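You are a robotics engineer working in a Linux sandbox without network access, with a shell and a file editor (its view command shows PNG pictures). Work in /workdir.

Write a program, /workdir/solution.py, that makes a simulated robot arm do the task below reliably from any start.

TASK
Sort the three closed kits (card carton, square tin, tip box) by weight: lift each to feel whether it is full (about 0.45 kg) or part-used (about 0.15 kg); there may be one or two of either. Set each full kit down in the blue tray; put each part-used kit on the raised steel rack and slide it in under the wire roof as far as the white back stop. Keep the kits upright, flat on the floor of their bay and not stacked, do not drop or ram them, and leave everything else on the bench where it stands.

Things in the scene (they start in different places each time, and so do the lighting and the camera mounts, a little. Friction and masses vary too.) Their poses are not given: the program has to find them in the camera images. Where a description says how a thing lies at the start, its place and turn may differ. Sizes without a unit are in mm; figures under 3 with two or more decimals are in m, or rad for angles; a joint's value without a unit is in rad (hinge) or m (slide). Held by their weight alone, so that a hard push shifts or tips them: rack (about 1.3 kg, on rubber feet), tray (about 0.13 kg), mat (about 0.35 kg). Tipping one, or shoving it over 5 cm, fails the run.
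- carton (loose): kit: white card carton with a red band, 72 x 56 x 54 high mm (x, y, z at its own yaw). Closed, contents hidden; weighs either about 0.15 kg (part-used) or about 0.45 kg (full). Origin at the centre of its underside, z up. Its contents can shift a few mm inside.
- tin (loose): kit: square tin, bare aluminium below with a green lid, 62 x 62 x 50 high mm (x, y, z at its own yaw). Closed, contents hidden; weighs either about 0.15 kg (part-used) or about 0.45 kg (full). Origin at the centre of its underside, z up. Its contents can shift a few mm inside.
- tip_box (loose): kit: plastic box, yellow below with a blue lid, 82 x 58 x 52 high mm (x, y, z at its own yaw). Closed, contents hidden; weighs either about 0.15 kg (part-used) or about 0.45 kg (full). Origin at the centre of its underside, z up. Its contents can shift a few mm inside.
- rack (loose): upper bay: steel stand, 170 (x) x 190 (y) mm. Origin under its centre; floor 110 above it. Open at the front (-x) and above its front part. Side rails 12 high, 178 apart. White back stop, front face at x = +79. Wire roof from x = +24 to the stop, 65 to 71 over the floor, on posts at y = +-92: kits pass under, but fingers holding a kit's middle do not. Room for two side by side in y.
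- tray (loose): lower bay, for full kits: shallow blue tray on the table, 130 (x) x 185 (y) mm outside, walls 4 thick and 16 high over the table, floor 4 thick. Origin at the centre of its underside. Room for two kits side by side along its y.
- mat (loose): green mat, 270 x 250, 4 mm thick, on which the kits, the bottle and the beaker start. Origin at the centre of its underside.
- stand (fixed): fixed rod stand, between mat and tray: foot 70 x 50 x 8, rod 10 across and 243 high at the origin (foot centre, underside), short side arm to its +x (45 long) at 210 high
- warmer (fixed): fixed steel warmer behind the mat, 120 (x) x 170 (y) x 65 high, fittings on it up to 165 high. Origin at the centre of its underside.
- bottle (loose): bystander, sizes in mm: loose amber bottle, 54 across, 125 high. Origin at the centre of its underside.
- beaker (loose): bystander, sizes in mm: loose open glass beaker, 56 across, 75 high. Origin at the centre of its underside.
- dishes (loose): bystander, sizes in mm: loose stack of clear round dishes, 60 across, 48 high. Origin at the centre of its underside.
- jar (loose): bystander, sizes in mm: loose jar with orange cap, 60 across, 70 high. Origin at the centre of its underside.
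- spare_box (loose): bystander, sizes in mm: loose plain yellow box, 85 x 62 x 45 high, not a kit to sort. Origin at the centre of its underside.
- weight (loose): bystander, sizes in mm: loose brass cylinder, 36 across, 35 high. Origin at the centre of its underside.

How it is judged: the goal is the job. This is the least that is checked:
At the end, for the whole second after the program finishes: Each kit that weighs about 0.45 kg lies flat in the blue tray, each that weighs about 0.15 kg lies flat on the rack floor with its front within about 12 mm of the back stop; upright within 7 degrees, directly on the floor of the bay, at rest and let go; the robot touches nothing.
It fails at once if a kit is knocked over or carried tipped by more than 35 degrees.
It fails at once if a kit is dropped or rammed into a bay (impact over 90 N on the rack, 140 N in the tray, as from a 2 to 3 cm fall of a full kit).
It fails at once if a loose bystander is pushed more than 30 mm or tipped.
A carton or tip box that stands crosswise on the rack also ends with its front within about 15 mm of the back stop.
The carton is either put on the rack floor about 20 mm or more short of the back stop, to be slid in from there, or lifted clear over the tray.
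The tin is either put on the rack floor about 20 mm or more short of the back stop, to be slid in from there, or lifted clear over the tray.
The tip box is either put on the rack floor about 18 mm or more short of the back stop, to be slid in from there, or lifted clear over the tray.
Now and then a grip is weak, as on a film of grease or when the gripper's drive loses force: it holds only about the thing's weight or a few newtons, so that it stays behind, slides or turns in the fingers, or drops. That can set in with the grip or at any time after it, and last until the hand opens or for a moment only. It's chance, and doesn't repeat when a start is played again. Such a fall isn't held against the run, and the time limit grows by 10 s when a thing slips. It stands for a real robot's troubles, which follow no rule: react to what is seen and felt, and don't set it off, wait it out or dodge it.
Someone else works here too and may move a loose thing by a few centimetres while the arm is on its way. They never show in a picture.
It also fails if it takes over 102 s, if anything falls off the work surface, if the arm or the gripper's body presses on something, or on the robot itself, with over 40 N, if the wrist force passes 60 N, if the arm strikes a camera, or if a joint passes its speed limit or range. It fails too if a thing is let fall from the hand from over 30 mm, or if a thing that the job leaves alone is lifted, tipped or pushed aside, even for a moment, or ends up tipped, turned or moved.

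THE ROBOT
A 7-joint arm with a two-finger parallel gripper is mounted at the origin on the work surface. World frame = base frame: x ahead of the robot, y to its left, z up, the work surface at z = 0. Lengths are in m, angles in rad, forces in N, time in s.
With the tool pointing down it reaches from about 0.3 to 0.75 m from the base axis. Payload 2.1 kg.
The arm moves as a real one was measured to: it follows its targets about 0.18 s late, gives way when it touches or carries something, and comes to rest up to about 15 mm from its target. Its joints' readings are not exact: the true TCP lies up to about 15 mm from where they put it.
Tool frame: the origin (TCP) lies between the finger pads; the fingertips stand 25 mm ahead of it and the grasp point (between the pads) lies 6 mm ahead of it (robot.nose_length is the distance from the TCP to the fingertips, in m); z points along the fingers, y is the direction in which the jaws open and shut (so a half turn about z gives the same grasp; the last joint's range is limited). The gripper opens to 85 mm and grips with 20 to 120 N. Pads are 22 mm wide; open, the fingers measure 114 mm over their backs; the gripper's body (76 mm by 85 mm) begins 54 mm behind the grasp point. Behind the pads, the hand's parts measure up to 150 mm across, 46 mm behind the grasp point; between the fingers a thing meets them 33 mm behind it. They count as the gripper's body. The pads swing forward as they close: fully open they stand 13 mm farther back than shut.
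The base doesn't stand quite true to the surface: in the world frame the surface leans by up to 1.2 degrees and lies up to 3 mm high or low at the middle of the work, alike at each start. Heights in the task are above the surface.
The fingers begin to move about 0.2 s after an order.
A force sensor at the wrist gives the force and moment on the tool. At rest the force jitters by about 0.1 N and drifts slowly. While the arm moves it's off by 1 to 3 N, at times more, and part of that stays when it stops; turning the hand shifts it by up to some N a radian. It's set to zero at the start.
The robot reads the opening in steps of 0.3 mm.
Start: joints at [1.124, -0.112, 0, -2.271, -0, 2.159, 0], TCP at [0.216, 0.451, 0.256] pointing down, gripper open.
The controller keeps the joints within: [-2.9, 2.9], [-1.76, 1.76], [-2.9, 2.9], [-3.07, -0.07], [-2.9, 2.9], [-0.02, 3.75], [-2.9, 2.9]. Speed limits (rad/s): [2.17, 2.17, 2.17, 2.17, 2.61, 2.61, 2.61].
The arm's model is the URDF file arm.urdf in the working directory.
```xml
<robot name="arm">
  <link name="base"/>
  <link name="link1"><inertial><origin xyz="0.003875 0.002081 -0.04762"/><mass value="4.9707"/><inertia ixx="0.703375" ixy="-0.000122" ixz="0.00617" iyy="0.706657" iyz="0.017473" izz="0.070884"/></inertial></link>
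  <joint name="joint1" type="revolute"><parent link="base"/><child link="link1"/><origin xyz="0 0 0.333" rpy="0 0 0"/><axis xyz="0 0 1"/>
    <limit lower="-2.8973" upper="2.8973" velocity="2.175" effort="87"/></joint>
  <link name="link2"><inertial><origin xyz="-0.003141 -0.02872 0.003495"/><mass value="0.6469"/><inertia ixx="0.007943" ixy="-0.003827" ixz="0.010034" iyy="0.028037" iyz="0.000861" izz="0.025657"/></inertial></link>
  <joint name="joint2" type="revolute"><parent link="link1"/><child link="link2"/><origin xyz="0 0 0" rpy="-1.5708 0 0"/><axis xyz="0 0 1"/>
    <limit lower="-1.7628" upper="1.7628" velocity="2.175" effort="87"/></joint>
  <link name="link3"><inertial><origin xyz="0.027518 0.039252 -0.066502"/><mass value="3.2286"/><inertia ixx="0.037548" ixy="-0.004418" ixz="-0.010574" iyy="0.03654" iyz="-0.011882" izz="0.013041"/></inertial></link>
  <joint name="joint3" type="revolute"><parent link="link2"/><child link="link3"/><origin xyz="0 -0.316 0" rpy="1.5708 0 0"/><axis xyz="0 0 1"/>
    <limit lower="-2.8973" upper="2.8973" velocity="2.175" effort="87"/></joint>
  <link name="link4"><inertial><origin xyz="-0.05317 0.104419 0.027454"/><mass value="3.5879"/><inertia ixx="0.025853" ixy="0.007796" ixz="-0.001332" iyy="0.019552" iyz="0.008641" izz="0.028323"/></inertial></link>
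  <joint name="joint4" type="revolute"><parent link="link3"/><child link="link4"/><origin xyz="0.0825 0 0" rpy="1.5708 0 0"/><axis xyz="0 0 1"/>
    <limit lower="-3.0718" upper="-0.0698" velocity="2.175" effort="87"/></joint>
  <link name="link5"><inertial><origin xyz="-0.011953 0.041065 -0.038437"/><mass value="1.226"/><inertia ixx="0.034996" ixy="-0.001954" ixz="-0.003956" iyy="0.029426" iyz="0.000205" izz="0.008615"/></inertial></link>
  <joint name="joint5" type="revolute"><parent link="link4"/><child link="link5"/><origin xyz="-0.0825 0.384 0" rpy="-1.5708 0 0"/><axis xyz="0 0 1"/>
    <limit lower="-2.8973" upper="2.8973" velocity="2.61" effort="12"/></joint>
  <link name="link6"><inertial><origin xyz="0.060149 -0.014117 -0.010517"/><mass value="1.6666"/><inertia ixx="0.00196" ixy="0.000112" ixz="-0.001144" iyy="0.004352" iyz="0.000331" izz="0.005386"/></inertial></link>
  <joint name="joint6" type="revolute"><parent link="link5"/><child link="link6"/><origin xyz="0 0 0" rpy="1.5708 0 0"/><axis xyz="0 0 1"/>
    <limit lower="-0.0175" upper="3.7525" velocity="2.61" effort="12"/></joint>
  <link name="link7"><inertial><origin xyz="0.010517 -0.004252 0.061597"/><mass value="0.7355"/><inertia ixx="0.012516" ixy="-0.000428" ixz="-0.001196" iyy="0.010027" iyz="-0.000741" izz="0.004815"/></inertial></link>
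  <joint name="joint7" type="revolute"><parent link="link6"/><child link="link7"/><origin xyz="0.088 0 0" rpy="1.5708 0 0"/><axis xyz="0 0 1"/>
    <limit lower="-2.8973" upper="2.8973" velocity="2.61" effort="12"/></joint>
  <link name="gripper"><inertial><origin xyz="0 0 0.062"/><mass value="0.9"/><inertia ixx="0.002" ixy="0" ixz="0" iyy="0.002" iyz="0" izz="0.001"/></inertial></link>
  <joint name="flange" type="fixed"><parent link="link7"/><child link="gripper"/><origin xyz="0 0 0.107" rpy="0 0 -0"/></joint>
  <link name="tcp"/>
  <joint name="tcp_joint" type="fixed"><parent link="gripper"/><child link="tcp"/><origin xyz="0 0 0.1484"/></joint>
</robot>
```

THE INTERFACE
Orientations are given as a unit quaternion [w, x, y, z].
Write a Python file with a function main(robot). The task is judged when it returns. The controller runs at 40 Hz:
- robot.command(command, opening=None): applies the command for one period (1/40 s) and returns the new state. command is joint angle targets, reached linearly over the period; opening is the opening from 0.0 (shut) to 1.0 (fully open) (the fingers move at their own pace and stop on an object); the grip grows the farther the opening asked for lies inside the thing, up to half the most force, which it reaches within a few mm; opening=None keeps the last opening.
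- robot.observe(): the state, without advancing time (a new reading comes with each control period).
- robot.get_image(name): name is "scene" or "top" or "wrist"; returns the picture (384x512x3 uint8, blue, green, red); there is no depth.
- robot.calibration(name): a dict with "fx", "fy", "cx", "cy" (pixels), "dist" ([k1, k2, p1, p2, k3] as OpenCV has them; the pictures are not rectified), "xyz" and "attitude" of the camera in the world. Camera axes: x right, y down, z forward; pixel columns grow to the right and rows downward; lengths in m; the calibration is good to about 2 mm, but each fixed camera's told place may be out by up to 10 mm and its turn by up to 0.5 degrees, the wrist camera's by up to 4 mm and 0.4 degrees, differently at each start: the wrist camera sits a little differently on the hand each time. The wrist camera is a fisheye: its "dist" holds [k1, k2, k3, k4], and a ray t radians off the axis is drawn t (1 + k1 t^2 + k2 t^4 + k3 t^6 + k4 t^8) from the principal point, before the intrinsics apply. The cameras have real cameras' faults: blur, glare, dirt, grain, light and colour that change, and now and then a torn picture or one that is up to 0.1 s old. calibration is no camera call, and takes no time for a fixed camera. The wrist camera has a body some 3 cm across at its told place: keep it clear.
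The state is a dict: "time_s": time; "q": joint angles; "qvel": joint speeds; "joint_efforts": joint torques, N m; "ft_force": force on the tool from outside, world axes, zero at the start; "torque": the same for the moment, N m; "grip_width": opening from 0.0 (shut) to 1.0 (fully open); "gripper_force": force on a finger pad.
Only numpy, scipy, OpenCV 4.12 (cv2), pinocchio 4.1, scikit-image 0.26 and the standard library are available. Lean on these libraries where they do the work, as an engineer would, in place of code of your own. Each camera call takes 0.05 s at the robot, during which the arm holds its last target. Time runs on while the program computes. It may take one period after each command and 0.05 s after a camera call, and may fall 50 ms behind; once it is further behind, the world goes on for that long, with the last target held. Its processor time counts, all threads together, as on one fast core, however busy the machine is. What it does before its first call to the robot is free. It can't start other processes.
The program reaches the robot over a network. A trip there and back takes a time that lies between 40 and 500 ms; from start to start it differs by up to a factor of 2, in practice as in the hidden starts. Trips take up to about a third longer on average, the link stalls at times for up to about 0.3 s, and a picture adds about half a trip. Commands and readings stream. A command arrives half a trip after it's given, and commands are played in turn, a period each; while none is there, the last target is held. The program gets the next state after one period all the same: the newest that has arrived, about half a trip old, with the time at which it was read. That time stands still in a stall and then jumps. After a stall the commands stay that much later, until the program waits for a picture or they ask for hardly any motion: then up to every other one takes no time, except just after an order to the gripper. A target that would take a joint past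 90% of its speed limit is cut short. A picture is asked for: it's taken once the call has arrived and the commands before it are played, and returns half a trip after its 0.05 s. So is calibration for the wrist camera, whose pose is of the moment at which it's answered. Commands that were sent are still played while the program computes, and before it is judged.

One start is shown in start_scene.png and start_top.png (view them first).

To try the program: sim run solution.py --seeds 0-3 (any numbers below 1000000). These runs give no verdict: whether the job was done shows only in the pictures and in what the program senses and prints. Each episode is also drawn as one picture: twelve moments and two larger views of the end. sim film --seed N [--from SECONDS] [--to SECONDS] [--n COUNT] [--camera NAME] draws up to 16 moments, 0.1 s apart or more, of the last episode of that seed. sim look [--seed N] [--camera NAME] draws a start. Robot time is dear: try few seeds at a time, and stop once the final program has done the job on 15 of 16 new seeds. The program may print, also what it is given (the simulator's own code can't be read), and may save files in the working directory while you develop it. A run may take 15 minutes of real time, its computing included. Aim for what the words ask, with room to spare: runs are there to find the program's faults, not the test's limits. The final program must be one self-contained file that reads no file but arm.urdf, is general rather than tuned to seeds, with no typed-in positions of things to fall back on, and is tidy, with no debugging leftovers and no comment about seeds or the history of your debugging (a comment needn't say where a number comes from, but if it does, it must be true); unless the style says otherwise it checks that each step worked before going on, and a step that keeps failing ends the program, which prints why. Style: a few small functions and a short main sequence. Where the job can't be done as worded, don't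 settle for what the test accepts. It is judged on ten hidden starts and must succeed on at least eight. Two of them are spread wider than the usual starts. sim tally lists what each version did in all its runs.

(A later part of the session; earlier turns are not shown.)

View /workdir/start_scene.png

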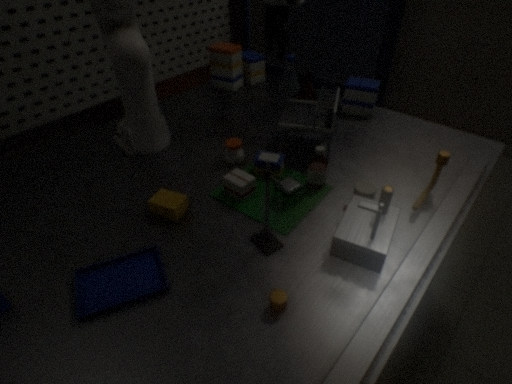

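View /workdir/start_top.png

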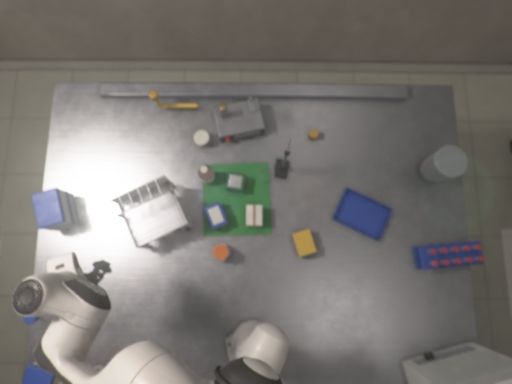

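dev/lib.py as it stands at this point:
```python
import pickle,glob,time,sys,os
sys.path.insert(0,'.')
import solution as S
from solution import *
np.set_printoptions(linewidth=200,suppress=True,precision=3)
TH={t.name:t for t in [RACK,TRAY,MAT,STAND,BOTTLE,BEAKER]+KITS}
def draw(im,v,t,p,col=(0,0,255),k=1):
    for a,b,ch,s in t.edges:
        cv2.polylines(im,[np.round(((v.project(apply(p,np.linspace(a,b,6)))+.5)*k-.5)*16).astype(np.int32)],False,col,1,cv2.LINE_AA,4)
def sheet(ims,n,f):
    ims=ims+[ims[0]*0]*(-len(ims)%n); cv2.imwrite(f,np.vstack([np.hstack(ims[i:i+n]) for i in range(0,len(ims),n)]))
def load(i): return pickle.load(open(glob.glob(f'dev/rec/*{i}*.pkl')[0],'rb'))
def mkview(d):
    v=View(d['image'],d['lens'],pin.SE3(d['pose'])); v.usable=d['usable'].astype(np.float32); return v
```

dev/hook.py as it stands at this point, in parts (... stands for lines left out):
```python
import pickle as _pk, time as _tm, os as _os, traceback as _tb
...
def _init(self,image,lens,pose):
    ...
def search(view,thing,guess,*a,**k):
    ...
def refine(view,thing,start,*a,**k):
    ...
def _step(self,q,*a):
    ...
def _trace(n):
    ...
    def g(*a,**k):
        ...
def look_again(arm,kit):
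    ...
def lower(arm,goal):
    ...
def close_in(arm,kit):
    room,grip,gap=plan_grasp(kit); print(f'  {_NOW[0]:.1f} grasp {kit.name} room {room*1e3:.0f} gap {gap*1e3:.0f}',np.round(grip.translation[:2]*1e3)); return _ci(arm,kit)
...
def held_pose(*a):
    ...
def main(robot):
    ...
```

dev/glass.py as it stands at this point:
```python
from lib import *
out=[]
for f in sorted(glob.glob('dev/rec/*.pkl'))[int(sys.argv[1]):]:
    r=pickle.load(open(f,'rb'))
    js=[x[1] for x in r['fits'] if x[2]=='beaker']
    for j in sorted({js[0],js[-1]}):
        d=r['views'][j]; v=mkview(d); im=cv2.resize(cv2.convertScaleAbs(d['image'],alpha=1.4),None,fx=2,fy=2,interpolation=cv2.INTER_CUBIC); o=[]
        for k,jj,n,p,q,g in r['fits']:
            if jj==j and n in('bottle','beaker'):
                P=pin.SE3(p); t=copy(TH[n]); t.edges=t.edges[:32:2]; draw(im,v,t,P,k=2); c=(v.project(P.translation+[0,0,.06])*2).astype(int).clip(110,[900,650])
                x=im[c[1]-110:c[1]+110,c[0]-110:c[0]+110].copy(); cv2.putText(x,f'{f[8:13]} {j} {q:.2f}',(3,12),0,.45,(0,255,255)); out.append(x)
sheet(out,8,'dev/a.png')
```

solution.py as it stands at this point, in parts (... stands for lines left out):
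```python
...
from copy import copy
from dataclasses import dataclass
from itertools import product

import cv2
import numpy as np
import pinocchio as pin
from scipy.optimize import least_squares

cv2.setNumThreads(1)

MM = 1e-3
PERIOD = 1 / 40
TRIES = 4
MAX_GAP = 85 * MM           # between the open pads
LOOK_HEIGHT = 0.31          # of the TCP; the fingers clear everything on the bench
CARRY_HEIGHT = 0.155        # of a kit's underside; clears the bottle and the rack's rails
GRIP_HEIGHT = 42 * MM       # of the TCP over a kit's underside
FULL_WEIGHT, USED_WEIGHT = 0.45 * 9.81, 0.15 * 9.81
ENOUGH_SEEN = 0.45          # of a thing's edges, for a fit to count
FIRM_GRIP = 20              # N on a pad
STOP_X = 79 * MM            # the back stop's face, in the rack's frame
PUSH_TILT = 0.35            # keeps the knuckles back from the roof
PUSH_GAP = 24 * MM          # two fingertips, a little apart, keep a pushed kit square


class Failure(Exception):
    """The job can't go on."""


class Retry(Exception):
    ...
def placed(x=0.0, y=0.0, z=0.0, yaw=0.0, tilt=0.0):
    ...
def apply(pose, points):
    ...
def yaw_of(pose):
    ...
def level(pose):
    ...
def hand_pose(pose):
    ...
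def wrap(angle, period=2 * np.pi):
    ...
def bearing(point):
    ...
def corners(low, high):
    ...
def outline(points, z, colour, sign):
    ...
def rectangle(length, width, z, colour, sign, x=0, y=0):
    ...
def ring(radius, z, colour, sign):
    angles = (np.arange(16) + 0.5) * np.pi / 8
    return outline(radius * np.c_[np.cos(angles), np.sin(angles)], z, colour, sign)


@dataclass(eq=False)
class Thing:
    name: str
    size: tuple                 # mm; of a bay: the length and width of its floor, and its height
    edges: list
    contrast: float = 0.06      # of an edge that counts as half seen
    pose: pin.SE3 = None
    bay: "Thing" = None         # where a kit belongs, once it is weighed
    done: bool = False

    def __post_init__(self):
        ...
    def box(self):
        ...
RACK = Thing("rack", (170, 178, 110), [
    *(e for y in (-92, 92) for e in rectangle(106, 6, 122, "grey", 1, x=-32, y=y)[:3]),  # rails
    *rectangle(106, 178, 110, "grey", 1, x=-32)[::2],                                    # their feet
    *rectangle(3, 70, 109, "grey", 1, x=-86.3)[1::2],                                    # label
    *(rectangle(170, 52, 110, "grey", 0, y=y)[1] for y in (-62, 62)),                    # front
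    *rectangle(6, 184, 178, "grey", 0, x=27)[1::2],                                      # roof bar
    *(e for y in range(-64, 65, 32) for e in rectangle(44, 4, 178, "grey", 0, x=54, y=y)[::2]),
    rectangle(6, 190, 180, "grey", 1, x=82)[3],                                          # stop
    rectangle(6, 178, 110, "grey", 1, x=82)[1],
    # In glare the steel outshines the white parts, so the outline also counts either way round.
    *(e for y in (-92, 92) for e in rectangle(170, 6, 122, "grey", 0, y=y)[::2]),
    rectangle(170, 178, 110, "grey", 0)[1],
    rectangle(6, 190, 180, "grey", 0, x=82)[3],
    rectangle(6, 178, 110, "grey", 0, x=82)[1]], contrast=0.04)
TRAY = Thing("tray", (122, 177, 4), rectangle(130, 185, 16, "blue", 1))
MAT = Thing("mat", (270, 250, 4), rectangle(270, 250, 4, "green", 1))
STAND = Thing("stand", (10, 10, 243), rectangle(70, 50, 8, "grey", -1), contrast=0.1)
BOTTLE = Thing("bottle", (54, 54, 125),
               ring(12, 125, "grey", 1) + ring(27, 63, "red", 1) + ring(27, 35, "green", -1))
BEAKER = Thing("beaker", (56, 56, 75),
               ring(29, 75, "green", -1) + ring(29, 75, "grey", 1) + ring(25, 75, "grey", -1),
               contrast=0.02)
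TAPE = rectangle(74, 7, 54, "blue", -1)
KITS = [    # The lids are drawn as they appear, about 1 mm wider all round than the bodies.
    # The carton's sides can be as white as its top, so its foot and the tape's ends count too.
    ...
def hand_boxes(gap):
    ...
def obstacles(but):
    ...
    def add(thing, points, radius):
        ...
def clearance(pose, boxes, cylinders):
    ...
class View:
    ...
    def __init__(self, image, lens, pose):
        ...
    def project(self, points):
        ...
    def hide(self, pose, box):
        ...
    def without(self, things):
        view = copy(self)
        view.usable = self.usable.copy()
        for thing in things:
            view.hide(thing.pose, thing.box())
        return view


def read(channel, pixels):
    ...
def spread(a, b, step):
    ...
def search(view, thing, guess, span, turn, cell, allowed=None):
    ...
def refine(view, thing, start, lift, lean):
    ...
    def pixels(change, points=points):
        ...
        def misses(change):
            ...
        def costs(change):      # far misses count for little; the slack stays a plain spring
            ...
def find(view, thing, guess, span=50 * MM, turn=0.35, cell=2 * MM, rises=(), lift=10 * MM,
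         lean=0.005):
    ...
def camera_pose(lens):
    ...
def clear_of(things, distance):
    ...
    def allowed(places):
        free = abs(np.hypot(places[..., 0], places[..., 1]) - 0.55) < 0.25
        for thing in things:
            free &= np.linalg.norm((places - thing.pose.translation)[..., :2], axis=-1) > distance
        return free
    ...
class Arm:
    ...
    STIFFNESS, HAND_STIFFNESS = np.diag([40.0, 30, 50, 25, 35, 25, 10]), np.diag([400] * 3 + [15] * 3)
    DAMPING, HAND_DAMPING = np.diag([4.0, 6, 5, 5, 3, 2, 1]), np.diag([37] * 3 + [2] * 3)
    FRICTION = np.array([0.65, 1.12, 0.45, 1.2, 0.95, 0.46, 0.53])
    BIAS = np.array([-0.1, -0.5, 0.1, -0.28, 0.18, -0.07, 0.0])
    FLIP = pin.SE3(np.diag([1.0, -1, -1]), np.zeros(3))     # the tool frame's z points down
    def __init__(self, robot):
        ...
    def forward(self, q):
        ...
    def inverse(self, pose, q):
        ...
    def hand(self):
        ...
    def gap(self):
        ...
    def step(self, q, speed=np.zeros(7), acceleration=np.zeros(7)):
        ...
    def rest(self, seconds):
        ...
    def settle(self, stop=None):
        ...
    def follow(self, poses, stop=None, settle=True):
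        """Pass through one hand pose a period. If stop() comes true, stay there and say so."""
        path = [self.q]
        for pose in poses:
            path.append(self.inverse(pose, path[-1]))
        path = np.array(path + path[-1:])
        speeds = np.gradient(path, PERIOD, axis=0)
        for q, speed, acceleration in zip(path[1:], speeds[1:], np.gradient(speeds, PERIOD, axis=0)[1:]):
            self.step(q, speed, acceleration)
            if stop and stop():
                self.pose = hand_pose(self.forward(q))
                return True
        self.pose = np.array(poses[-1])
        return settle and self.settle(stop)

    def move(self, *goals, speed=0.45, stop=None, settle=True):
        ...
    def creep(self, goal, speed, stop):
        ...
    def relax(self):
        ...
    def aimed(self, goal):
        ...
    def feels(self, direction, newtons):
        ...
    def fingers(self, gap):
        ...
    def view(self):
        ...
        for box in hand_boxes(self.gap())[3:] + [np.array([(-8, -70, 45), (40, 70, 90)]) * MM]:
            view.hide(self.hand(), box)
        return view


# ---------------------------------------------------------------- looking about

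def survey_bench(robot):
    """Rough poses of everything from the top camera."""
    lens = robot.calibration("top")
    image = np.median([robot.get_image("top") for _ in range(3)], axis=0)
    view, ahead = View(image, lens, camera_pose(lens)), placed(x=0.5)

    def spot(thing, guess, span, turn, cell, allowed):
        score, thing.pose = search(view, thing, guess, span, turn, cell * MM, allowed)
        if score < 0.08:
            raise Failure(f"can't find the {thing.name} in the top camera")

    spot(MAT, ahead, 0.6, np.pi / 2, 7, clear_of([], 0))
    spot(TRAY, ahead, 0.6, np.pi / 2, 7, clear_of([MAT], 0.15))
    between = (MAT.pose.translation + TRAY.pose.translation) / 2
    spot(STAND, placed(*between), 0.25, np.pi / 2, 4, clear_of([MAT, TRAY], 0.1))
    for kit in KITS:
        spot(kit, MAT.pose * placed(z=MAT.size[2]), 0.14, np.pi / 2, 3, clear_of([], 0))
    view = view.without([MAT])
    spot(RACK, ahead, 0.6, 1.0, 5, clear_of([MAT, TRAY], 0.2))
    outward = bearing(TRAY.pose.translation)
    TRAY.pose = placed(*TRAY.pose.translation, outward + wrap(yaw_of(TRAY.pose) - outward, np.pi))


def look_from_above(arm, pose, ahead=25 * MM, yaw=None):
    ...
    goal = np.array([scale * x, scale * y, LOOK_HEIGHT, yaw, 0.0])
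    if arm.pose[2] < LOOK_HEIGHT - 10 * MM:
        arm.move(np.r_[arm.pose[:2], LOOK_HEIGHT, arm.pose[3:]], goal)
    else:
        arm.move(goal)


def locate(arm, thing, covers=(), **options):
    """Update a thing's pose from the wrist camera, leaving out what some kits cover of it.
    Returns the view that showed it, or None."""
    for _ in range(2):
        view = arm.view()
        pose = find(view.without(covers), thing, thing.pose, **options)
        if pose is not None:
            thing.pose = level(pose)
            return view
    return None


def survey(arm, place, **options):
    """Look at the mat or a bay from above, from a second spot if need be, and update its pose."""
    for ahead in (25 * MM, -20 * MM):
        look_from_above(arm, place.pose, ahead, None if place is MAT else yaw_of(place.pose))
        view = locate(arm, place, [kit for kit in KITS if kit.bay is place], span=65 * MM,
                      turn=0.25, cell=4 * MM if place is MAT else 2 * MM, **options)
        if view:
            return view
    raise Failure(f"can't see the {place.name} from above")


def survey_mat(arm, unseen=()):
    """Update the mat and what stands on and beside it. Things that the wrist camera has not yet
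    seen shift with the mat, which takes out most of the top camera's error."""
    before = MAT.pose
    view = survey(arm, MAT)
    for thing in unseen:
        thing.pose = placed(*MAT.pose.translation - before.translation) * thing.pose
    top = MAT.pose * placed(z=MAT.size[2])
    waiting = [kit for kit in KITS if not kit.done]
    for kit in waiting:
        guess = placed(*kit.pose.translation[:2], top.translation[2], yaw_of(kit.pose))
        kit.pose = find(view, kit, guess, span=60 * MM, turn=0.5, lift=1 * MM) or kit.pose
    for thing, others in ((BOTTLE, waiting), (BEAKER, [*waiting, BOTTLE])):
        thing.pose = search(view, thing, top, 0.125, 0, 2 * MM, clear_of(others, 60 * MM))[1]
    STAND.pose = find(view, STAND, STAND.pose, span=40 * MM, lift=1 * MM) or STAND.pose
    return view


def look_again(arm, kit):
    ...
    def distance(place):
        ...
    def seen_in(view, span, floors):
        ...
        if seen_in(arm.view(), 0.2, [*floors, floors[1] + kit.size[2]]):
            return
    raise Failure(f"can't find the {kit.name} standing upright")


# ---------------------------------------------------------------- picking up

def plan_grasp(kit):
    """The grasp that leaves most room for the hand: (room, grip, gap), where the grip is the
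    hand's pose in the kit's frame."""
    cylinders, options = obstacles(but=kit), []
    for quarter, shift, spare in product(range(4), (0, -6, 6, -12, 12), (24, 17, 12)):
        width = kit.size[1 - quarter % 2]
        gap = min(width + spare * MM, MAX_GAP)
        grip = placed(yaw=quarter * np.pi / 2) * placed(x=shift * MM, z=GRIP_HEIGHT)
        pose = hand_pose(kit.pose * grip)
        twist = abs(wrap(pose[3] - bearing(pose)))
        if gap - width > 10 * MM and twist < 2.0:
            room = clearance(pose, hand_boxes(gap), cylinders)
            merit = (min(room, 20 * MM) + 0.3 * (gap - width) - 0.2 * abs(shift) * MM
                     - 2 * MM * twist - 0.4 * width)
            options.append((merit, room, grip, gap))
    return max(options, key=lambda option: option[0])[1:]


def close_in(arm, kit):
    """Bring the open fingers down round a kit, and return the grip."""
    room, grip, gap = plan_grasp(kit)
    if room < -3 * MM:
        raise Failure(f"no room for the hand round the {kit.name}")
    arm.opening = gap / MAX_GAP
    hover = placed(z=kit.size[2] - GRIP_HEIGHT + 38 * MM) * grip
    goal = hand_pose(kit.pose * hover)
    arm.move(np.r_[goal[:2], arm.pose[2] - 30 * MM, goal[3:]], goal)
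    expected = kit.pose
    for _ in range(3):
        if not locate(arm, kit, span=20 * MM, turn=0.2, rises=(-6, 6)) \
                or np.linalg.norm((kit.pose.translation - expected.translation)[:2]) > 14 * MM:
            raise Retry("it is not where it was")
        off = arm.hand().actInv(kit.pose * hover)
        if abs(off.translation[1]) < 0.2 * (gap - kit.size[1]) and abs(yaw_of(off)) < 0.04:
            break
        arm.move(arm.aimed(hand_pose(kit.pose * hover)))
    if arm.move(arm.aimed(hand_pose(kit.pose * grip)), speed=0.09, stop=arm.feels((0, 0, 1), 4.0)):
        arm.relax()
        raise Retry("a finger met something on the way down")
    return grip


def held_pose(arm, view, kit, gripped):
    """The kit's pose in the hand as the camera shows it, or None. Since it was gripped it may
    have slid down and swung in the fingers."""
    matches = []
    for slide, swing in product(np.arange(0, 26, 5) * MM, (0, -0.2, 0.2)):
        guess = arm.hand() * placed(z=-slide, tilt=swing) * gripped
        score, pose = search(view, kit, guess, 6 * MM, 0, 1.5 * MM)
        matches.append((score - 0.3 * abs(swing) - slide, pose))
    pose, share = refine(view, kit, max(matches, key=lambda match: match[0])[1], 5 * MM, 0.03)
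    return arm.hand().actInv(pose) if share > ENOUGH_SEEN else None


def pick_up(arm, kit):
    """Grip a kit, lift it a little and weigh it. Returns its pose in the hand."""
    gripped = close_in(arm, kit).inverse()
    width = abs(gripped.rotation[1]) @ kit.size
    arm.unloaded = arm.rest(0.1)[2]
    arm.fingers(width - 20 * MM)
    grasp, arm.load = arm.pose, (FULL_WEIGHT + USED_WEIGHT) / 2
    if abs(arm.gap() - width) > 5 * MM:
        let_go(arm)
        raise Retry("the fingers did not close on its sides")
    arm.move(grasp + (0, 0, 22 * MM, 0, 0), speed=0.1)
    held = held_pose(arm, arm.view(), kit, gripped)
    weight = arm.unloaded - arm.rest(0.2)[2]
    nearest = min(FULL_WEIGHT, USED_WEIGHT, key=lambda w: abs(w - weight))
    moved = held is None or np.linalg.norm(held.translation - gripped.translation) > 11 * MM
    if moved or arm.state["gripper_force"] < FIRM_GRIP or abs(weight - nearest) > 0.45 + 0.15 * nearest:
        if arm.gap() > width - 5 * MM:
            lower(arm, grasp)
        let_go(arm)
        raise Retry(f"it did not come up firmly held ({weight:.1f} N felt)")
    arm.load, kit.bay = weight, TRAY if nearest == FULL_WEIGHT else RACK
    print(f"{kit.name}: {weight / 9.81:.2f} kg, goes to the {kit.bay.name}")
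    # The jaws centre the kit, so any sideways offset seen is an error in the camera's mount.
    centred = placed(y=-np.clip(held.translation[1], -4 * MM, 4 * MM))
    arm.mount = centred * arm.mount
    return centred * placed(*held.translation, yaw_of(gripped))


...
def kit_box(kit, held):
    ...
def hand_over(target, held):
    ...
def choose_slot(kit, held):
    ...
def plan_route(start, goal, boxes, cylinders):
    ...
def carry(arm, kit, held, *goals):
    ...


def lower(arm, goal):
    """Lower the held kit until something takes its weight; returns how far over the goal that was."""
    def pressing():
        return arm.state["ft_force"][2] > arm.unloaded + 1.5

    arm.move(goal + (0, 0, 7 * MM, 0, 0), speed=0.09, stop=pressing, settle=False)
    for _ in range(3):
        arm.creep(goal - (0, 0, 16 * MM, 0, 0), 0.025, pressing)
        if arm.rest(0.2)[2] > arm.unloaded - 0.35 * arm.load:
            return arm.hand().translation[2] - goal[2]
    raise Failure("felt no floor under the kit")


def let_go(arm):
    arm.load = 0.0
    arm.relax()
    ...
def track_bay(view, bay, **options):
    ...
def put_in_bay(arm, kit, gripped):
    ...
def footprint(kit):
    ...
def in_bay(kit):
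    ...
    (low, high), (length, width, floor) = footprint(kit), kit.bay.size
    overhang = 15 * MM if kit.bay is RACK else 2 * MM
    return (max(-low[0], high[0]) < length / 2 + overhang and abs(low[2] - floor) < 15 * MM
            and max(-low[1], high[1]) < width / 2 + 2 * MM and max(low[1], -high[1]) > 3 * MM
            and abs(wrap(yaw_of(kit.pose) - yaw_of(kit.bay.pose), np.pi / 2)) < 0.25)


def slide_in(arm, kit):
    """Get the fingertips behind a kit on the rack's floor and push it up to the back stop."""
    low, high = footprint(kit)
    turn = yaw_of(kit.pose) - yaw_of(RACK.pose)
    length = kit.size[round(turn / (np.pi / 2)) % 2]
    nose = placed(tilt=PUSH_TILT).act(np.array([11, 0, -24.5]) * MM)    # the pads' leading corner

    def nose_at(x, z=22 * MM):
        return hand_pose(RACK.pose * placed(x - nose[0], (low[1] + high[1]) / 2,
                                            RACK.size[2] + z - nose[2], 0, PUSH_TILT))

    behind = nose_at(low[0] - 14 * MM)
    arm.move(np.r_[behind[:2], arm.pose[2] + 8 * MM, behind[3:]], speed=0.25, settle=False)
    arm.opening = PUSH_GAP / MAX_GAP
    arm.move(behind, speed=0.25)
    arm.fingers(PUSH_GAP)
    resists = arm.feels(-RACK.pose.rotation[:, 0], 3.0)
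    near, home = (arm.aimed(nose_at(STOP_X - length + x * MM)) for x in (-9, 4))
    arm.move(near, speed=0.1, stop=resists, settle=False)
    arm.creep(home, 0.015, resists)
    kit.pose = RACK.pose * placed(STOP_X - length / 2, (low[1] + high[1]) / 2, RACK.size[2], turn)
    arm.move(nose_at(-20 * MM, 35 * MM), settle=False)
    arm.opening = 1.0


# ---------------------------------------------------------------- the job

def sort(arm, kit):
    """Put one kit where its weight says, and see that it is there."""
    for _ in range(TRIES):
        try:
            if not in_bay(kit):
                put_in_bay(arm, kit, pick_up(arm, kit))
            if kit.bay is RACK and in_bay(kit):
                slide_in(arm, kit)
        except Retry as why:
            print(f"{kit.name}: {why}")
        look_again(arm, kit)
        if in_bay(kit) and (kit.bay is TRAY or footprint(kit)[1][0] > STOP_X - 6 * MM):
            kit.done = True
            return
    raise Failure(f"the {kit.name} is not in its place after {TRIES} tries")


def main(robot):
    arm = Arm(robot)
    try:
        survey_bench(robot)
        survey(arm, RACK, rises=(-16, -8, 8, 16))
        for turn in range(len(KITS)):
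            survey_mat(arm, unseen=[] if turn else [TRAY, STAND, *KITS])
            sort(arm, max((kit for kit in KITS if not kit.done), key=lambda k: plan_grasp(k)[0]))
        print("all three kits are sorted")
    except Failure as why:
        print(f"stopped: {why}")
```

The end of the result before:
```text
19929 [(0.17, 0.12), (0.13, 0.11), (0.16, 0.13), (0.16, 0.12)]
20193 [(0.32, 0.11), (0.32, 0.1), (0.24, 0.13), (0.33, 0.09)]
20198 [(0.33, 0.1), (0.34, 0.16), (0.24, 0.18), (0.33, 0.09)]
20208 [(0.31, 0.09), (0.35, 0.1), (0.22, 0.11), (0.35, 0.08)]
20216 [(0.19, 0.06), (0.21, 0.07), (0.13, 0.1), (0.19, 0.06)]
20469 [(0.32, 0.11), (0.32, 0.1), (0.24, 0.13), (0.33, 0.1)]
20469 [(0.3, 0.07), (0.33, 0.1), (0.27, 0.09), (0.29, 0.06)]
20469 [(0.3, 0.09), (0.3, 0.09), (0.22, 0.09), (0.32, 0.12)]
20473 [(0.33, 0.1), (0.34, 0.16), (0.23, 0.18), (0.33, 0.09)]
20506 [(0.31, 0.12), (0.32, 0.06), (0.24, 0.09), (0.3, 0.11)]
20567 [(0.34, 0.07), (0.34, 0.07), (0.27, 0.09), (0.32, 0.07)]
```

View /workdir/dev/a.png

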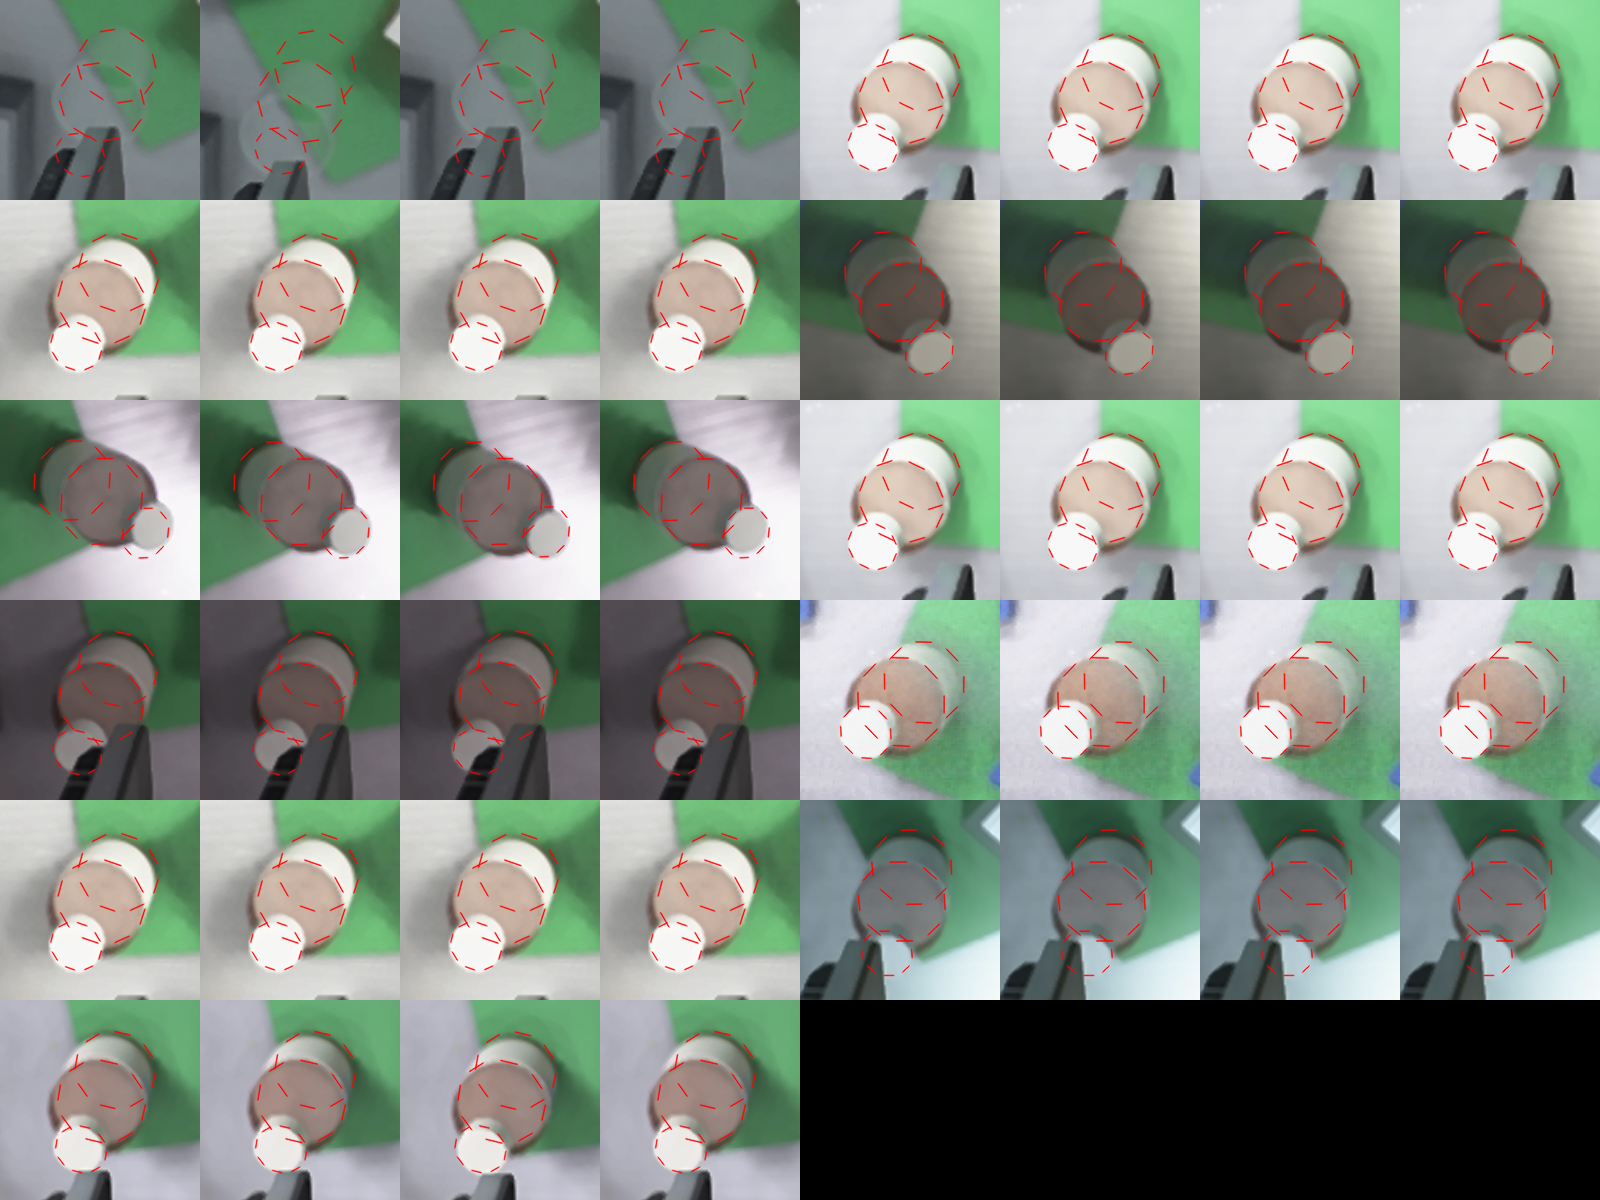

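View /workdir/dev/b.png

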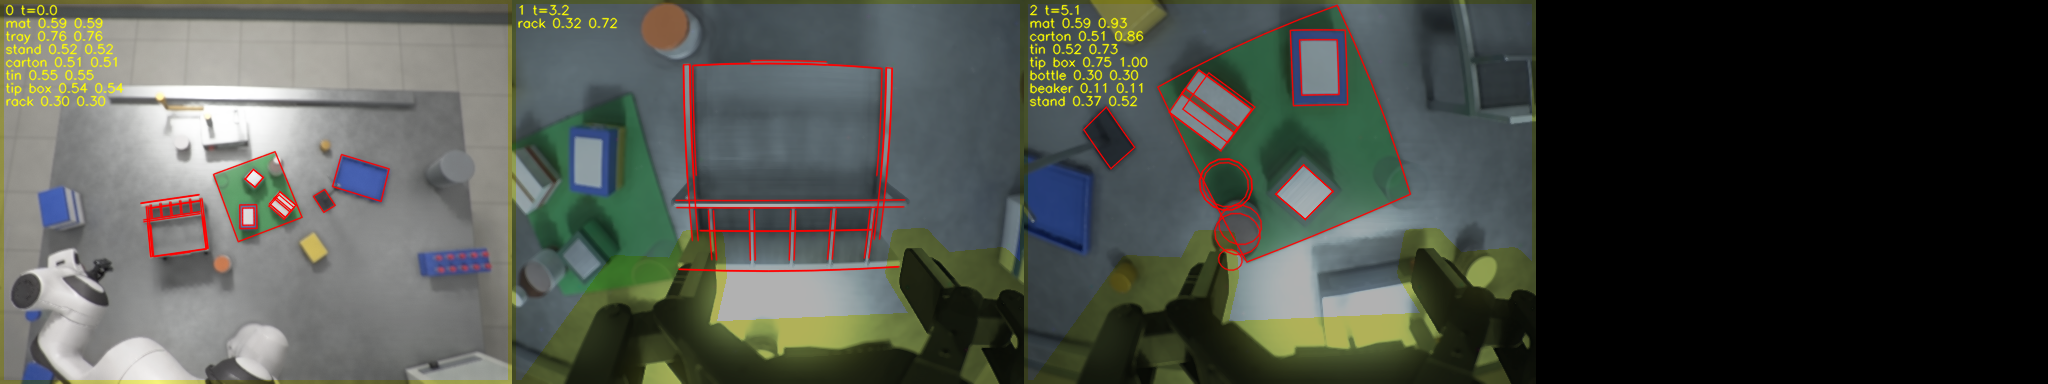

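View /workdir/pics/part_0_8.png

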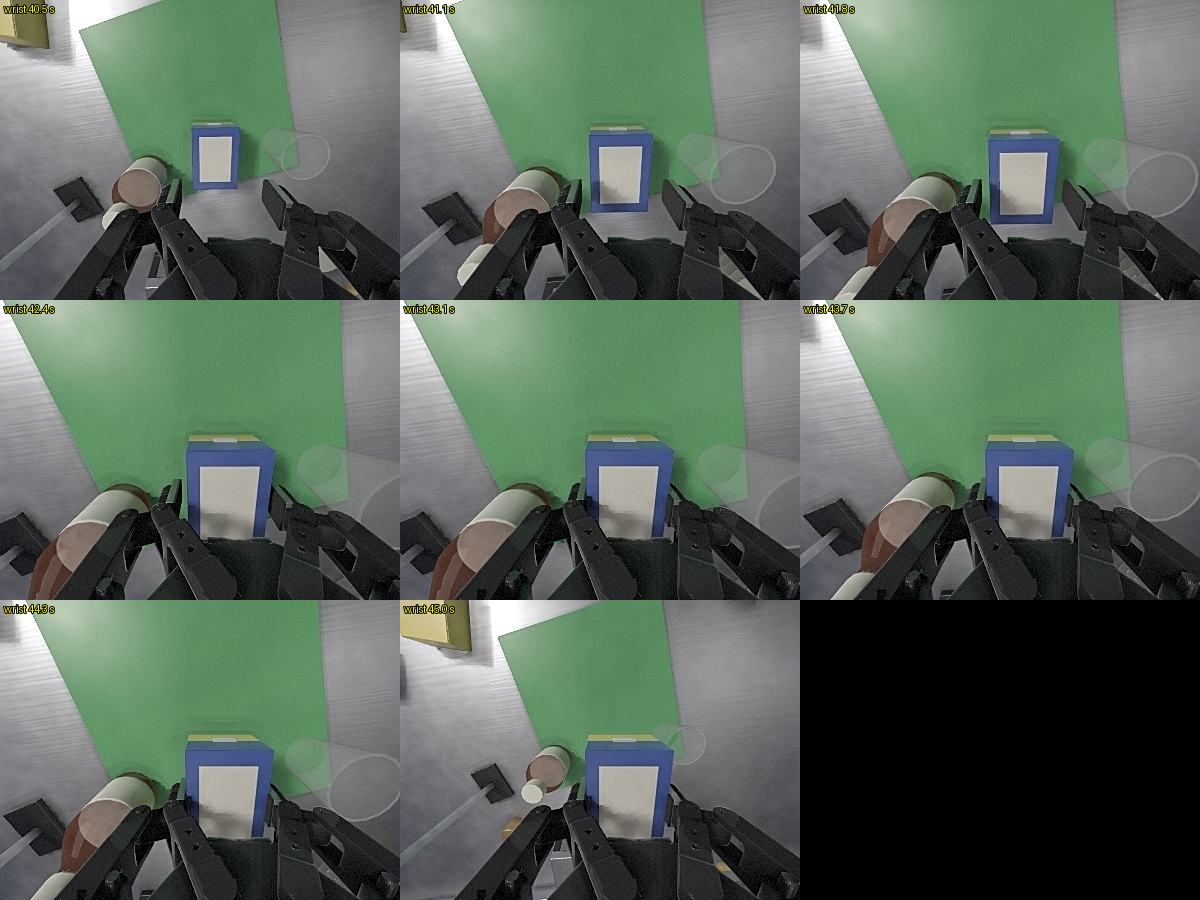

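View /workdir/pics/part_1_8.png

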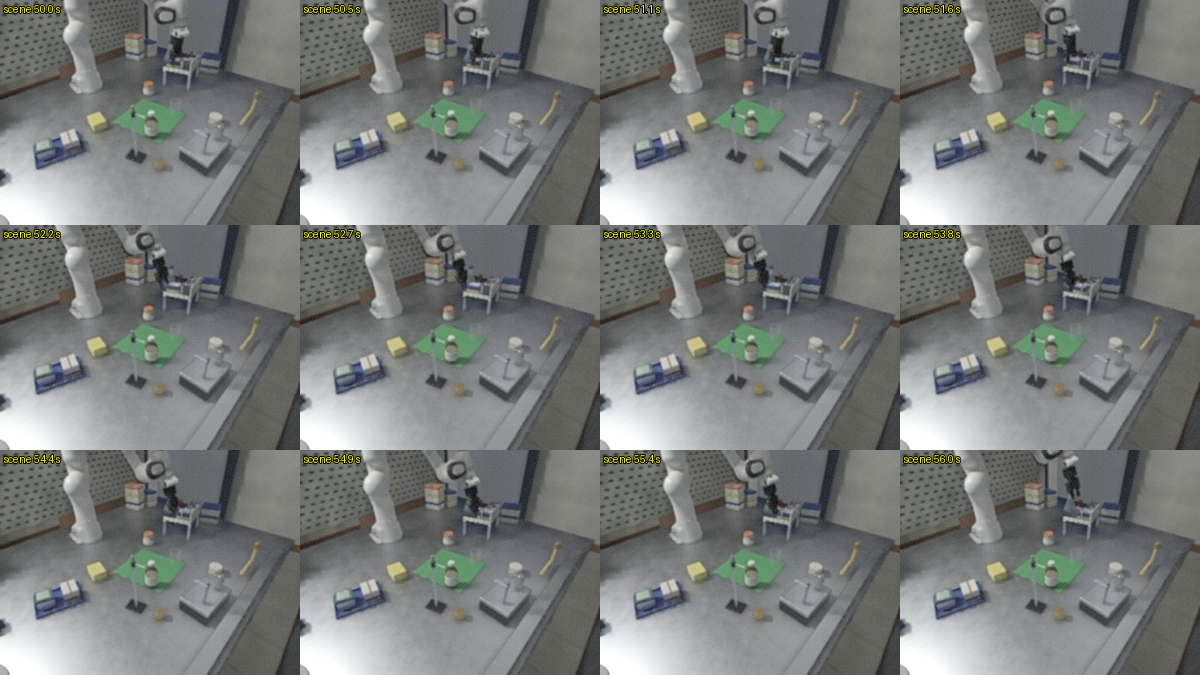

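```bash
cd /workdir; python - <<'E'
s=open('solution.py').read()
def rep(a,b):
    global s
    assert s.count(a)==1,(s.count(a),a); s=s.replace(a,b)
def between(a,b,new):
    global s
    i=s.index(a); j=s.index(b,i); s=s[:i]+new+s[j:]
between('BOTTLE = Thing','TAPE =','''BOTTLE = Thing("bottle", (54, 54, 125),     # cap, top of the label, foot
               ring(13, 125, "grey", 1) + ring(13, 125, "grey", 0) + ring(26, 62, "red", 1)
               + ring(26, 62, "grey", 0) + ring(27, 6, "green", -1), contrast=0.05)
BEAKER = Thing("beaker", (56, 56, 75),      # rim, foot
               ring(29, 75, "green", -1) + ring(29, 75, "grey", 1) + ring(25, 75, "grey", -1)
               + ring(27, 3, "green", -1), contrast=0.02)
''')
between('def survey_bench','def locate','''def spot(view, thing, guess, span, turn, cell, allowed):
    score, thing.pose = search(view, thing, guess, span, turn, cell, allowed)
    if score < 0.08:
        raise Failure(f"can't find the {thing.name} in the top camera")


def survey_bench(arm):
    """Rough poses of everything from the top camera. The rack is hard to make out in glare, so
    the wrist camera has to confirm it."""
    lens = arm.robot.calibration("top")
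    image = np.median([arm.robot.get_image("top") for _ in range(3)], axis=0)
    view, bench, anywhere = View(image, lens, camera_pose(lens)), placed(x=0.5), clear_of([], 0)
    spot(view, MAT, bench, 0.6, np.pi / 2, 7 * MM, anywhere)
    spot(view, TRAY, bench, 0.6, np.pi / 2, 7 * MM, clear_of([MAT], 0.15))
    outward = bearing(TRAY.pose.translation)
    TRAY.pose = placed(*TRAY.pose.translation, outward + wrap(yaw_of(TRAY.pose) - outward, np.pi))
    between = placed(*(MAT.pose.translation + TRAY.pose.translation) / 2)
    spot(view, STAND, between, 0.25, np.pi / 2, 4 * MM, clear_of([MAT, TRAY], 0.1))
    for kit in KITS:
        spot(view, kit, MAT.pose * placed(z=MAT.size[2]), 0.14, np.pi / 2, 3 * MM, anywhere)
    ruled_out = [MAT, TRAY]
    for _ in range(3):
        spot(view.without([MAT]), RACK, bench, 0.6, 1.0, 5 * MM, clear_of(ruled_out, 0.2))
        try:
            return survey(arm, RACK, rises=(-16, -8, 8, 16))
        except Failure as why:
            print(why)
            ruled_out.append(copy(RACK))
    raise Failure("can't find the rack")


def look_from_above(arm, pose, ahead, yaw=None):
    """Bring the hand high over a place, where the wrist camera sees all round it."""
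    def high(xy, yaw):
        return np.r_[xy * np.clip(np.hypot(*xy), 0.33, 0.73) / np.hypot(*xy), LOOK_HEIGHT, yaw, 0]

    yaw = bearing(pose.translation) if yaw is None else yaw
    goal = high(pose.translation[:2] + ahead * np.array([np.cos(yaw), np.sin(yaw)]), yaw)
    rise = [high(arm.pose[:2], arm.pose[3])] if arm.pose[2] < LOOK_HEIGHT - 10 * MM else []
    arm.move(*rise, goal)


''')
rep("for ahead in (25 * MM, -20 * MM):","for ahead in (35 * MM, -10 * MM):")
rep("span=65 * MM,","span=75 * MM,")
rep('''        thing.pose = search(view, thing, top, 0.125, 0, 2 * MM, clear_of(others, 60 * MM))[1]
''','''        score, pose = search(view, thing, top, 0.14, 0, 2 * MM, clear_of(others, 55 * MM))
        thing.pose = pose if score > 0.13 else None
''')
rep('''        for thing in things:
            free &= np.linalg.norm((places - thing.pose.translation)[..., :2], axis=-1) > distance
''','''        for pose in (thing.pose for thing in things if thing.pose is not None):
            free &= np.linalg.norm((places - pose.translation)[..., :2], axis=-1) > distance
''')
between('def plan_grasp','def held_pose','''def plan_grasp(kit):
    """The grasp that best trades room beside the hand against slack between the fingers:
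    (room, grip, slack), where the grip is the hand's pose in the kit's frame."""
    cylinders, options = obstacles(but=kit), []
    slacks = (12,) if BOTTLE.pose is None or BEAKER.pose is None else (23, 17, 12, 9)
    for quarter, shift, slack in product(range(4), np.arange(-18, 19, 6) * MM, np.array(slacks) * MM):
        length, width = np.roll(kit.size[:2], quarter)
        grip = placed(yaw=quarter * np.pi / 2) * placed(x=shift, z=GRIP_HEIGHT)
        pose = hand_pose(kit.pose * grip)
        twist = abs(wrap(pose[3] - bearing(pose)))
        if width + slack < MAX_GAP + 0.5 * MM and abs(shift) < length / 2 - 17 * MM and twist < 2.0:
            room = clearance(pose, hand_boxes(width + slack), cylinders)
            merit = min(room, 18 * MM) + 0.35 * slack - 0.2 * abs(shift) - 2 * MM * twist - 0.4 * width
            options.append((merit, room, grip, slack))
    return max(options, key=lambda option: option[0])[1:]


def width_in(kit, grip):
    return abs(grip.rotation[:, 1]) @ kit.size


def close_in(arm, kit):
    """Bring the open fingers down round a kit, and return the grip."""
    room, grip, slack = plan_grasp(kit)
    if room < -3 * MM:
        raise Failure(f"no room for the hand round the {kit.name}")
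    arm.opening = min(1.0, (width_in(kit, grip) + slack) / MAX_GAP)
    hover, planned_for = placed(z=kit.size[2] - GRIP_HEIGHT + 38 * MM) * grip, kit.pose
    goal = hand_pose(kit.pose * hover)
    arm.move(np.r_[goal[:2], arm.pose[2] - 30 * MM, goal[3:]], goal)
    for _ in range(3):
        if not locate(arm, kit, span=35 * MM, turn=0.3, rises=(-6, 6)):
            raise Retry("it is not under the hand")
        shift = np.linalg.norm((kit.pose.translation - planned_for.translation)[:2])
        if shift > max(room, 12 * MM) and not kit.was_moved:
            kit.was_moved = True
            raise Retry("it has been moved, so the grasp needs planning again")
        off = arm.hand().actInv(kit.pose * hover)
        if (abs(off.translation[:2]) < (10 * MM, 0.25 * slack)).all() and abs(yaw_of(off)) < 0.04:
            break
        arm.move(arm.aimed(hand_pose(kit.pose * hover)))
    if arm.move(arm.aimed(hand_pose(kit.pose * grip)), speed=0.09, stop=arm.feels((0, 0, 1), 4.0)):
        arm.relax()
        raise Retry("a finger met something on the way down")
    return grip


''')
rep("    done: bool = False\n","    was_moved: bool = False\n    done: bool = False\n")
rep('''    gripped = close_in(arm, kit).inverse()
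    width = abs(gripped.rotation[1]) @ kit.size
''','''    grip = close_in(arm, kit)
    gripped, width = grip.inverse(), width_in(kit, grip)
''')
rep('''    if moved or arm.state["gripper_force"] < FIRM_GRIP or abs(weight - nearest) > 0.45 + 0.15 * nearest:
''','''    unclear = abs(weight - nearest) > 0.7 + 0.12 * nearest
    if moved or unclear or arm.state["gripper_force"] < FIRM_GRIP:
''')
rep('''    arm.move(goal + (0, 0, 7 * MM, 0, 0), speed=0.09, stop=pressing, settle=False)
    for _ in range(3):
        arm.creep(goal - (0, 0, 16 * MM, 0, 0), 0.025, pressing)
        if arm.rest(0.2)[2] > arm.unloaded - 0.35 * arm.load:
            return arm.hand().translation[2] - goal[2]
''','''    weight = arm.load
    arm.move(goal + (0, 0, 7 * MM, 0, 0), speed=0.09, stop=pressing, settle=False)
    for _ in range(3):
        arm.creep(goal - (0, 0, 16 * MM, 0, 0), 0.025, pressing)
        arm.load = 0.0
        supported = arm.rest(0.3)[2] > arm.unloaded - 0.4 * weight
        arm.load = weight
        if supported:
            return arm.hand().translation[2] - goal[2]
''')
between('def slide_in','# ---------------------------------------------------------------- the job','''def slide_in(arm, kit, beyond):
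    """Get the fingertips behind a kit on the rack's floor and push until the back stop is felt,
    but no farther than a little beyond where it should be."""
    low, high = footprint(kit)
    y, turn = (low[1] + high[1]) / 2, yaw_of(kit.pose) - yaw_of(RACK.pose)
    length = kit.size[round(turn / (np.pi / 2)) % 2]

    def tips_at(x, z=22 * MM):
        """The hand pose that puts the pads' leading corner there. The nearer the roof, the
        farther the hand leans back, to keep the knuckles clear of it."""
        tilt = np.interp(x, (-80 * MM, 10 * MM), (0.08, 0.35))
        return hand_pose(RACK.pose * placed(x, y, RACK.size[2] + z, 0, tilt)
                         * placed(x=-11 * MM, z=24.5 * MM))

    behind = tips_at(low[0] - 14 * MM)
    arm.move(np.r_[behind[:2], arm.pose[2] + 8 * MM, behind[3:]], speed=0.25, settle=False)
    arm.opening = PUSH_GAP / MAX_GAP
    arm.move(behind, speed=0.25)
    arm.fingers(PUSH_GAP)
    resists = arm.feels(-RACK.pose.rotation[:, 0], 3.0)
    near, home = (arm.aimed(tips_at(STOP_X - length + x)) for x in (-9 * MM, beyond))
    arm.move(near, speed=0.1, stop=resists, settle=False)
    arm.creep(home, 0.015, resists)
    kit.pose = RACK.pose * placed(STOP_X - length / 2, y, RACK.size[2], turn)
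    arm.move(tips_at(-25 * MM, 35 * MM), settle=False)
    arm.opening = 1.0


''')
rep("PUSH_TILT = 0.35            # keeps the knuckles back from the roof\n","")
rep('''    for _ in range(TRIES):
        try:''','''    beyond = 4 * MM
    for _ in range(TRIES):
        try:''')
rep("                slide_in(arm, kit)\n","                slide_in(arm, kit, beyond)\n                beyond += 3 * MM\n")
rep("TRIES = 4","TRIES = 5")
rep('''        survey_bench(robot)
        survey(arm, RACK, rises=(-16, -8, 8, 16))
''','''        survey_bench(arm)
''')
rep('''        path = np.array(path + path[-1:])
        speeds = np.gradient(path, PERIOD, axis=0)
        for q, speed, acceleration in zip(path[1:], speeds[1:], np.gradient(speeds, PERIOD, axis=0)[1:]):
''','''        slower = max(1.0, abs(np.diff(path, axis=0)).max() / PERIOD / self.TOP_SPEED)
        ticks = np.linspace(0, 1, int(slower * len(poses)) + 1)
        path = CubicSpline(np.linspace(0, 1, len(path)), path)(np.r_[ticks, 1])
        speeds = np.gradient(path, PERIOD, axis=0)
        accelerations = np.gradient(speeds, PERIOD, axis=0)
        for q, speed, acceleration in zip(path[1:], speeds[1:], accelerations[1:]):
''')
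rep("from scipy.optimize","from scipy.interpolate import CubicSpline\nfrom scipy.optimize")
rep("    FLIP = ","    TOP_SPEED = 1.4     # rad/s\n    FLIP = ")
open('solution.py','w').write(s)
h=open('dev/hook.py').read().replace("gap {gap*1e3","slack {gap*1e3"); open('dev/hook.py','w').write(h)
E
cat > dev/neg.py <<'E'
from lib import *
rng=np.random.default_rng(0); res={}
for f in sorted(glob.glob('dev/rec/*.pkl'))[2:]:
    r=pickle.load(open(f,'rb'))
    for j,d in enumerate(r['views']):
        names=[x[2] for x in r['fits'] if x[1]==j and x[0]=='r']
        if j==0 or d['pose'][2,3]<.4: continue
        v=mkview(d); c=d['pose'][:3,3]; g=placed(*(c[:2]*(1+.04/np.hypot(*c[:2]))),.005,bearing(c))
        for t in [RACK,TRAY]+KITS:
            if t.name in names: res.setdefault(t.name+'+',[]).extend(x[4] for x in r['fits'] if x[1]==j and x[0]=='r' and x[2]==t.name); continue
            if t in KITS and 'mat' not in names and len(names)>1 and j>8 : continue
            s,p=search(v,t,g,.12 if t in KITS else .075,1.57 if t in KITS else .25,.002); p,q=refine(v,t,p,.001,.005); res.setdefault(t.name+'-',[]).append((round(float(q),2),round(float(s),2),f[8:13],j))
        if 'mat' in names:
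            m=[pin.SE3(x[3]) for x in r['fits'] if x[1]==j and x[0]=='r' and x[2]=='mat'][0]*placed(z=.004); ks=[]
            for x in r['fits']:
                if x[1]==j and x[0]=='r' and TH[x[2]] in KITS: TH[x[2]].pose=pin.SE3(x[3]); ks.append(TH[x[2]])
            o=[]
            for t in(BOTTLE,BEAKER):
                s,t.pose=search(v,t,m,.14,0,.002,clear_of(ks,.055)); ks.append(t); o+=[round(s,2),round(search(v,t,m,.14,0,.002,clear_of(ks+[BOTTLE],.055))[0],2),*m.actInv(t.pose).translation[:2]]
            print(f[8:13],j,np.array(o))
for k in sorted(res): print(k,len(res[k]),np.round(sorted(res[k])[:8],2) if k[-1]=='+' else sorted(res[k])[::-1][:7])
E
OMP_NUM_THREADS=1 python dev/neg.py
```

```text
20193 2 [ 0.32   0.1    0.082 -0.11   0.22   0.12   0.08   0.098]
20193 6 [ 0.33   0.12   0.082 -0.11   0.22   0.11   0.08   0.098]
20193 10 [ 0.33   0.12   0.082 -0.11   0.22   0.11   0.08   0.098]
20193 14 [ 0.33   0.12   0.082 -0.11   0.22   0.11   0.08   0.098]
20193 18 [ 0.32   0.12   0.082 -0.11   0.22   0.11   0.08   0.098]
20198 2 [ 0.34   0.16   0.074 -0.102  0.29   0.13   0.086  0.116]
20198 8 [ 0.33   0.18   0.074 -0.1    0.31   0.13   0.086  0.116]
20208 2 [ 0.36   0.1    0.082  0.112  0.22   0.11   0.074 -0.112]
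20208 9 [ 0.35   0.1    0.082  0.112  0.23   0.11   0.074 -0.112]
20208 15 [ 0.33   0.09   0.082  0.112  0.23   0.13   0.074 -0.112]
20216 2 [ 0.22   0.11   0.082  0.108  0.23   0.15   0.082 -0.102]
20216 9 [ 0.21   0.1    0.082  0.108  0.24   0.13   0.082 -0.102]
20216 14 [ 0.21   0.1    0.082  0.108  0.23   0.14   0.082 -0.102]
20469 2 [ 0.32   0.1    0.082 -0.11   0.22   0.11   0.08   0.098]
20469 9 [ 0.32   0.12   0.082 -0.11   0.22   0.12   0.08   0.098]
20469 15 [ 0.31   0.1    0.082 -0.11   0.22   0.1    0.08   0.098]
20469 2 [ 0.33   0.1    0.084 -0.112  0.26   0.14   0.09   0.108]
20469 8 [ 0.31   0.11   0.084 -0.112  0.24   0.16   0.09   0.108]
20469 14 [ 0.32   0.11   0.084 -0.112  0.24   0.15   0.09   0.108]
20469 2 [ 0.31   0.09   0.068 -0.1    0.15   0.11   0.088  0.106]
20469 9 [ 0.31   0.1    0.068 -0.1    0.16   0.11   0.086  0.106]
20469 15 [ 0.31   0.1    0.068 -0.1    0.15   0.13   0.086  0.106]
20473 2 [ 0.34   0.16   0.076 -0.102  0.3    0.12   0.086  0.116]
20473 8 [ 0.33   0.17   0.074 -0.1    0.3    0.13   0.086  0.116]
20473 15 [ 0.31   0.18   0.076 -0.102  0.31   0.12   0.086  0.116]
20506 2 [ 0.32   0.08   0.066 -0.098  0.11   0.1    0.13  -0.06 ]
20567 2 [ 0.35   0.08   0.074 -0.102  0.14   0.1    0.086  0.098]
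20567 8 [ 0.35   0.08   0.074 -0.104  0.15   0.12   0.084  0.098]
20567 14 [ 0.35   0.08   0.074 -0.104  0.15   0.11   0.084  0.098]
carton+ 31 [0.71 0.76 0.77 0.8  0.81 0.85 0.86 0.86]
carton- 25 [(0.66, 0.23, '20469', 9), (0.51, 0.27, '20208', 8), (0.48, 0.38, '20216', 8), (0.48, 0.18, '20208', 15), (0.47, 0.23, '20473', 8), (0.47, 0.23, '20198', 8), (0.43, 0.23, '20506', 1)]
rack+ 21 [0.59 0.61 0.66 0.68 0.69 0.7  0.71 0.71]
rack- 40 [(0.45, 0.14, '20198', 2), (0.44, 0.16, '20473', 8), (0.44, 0.16, '20198', 8), (0.42, 0.16, '20473', 15), (0.42, 0.14, '20473', 2), (0.42, 0.12, '20208', 2), (0.38, 0.14, '20469', 15)]
tin+ 27 [0.45 0.53 0.67 0.73 0.88 0.88 0.95 1.  ]
tin- 23 [(0.5, 0.34, '20567', 8), (0.5, 0.33, '20469', 9), (0.5, 0.33, '20469', 8), (0.5, 0.31, '20208', 9), (0.5, 0.27, '20473', 15), (0.48, 0.27, '20216', 8), (0.47, 0.22, '20198', 7)]
tip box+ 33 [0.49 0.69 0.75 0.81 0.86 0.88 0.88 0.88]
tip box- 20 [(0.42, 0.19, '20506', 1), (0.42, 0.18, '20469', 7), (0.29, 0.29, '20469', 8), (0.27, 0.23, '20469', 8), (0.26, 0.2, '20473', 7), (0.26, 0.2, '20198', 7), (0.21, 0.26, '20567', 7)]
tray+ 11 [1. 1. 1. 1. 1. 1. 1. 1.]
tray- 50 [(0.38, 0.14, '20208', 15), (0.29, 0.15, '20208', 9), (0.28, 0.23, '20469', 2), (0.28, 0.14, '20208', 2), (0.24, 0.17, '20469', 20), (0.21, 0.13, '20469', 9), (0.21, 0.12, '20193', 14)]
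```

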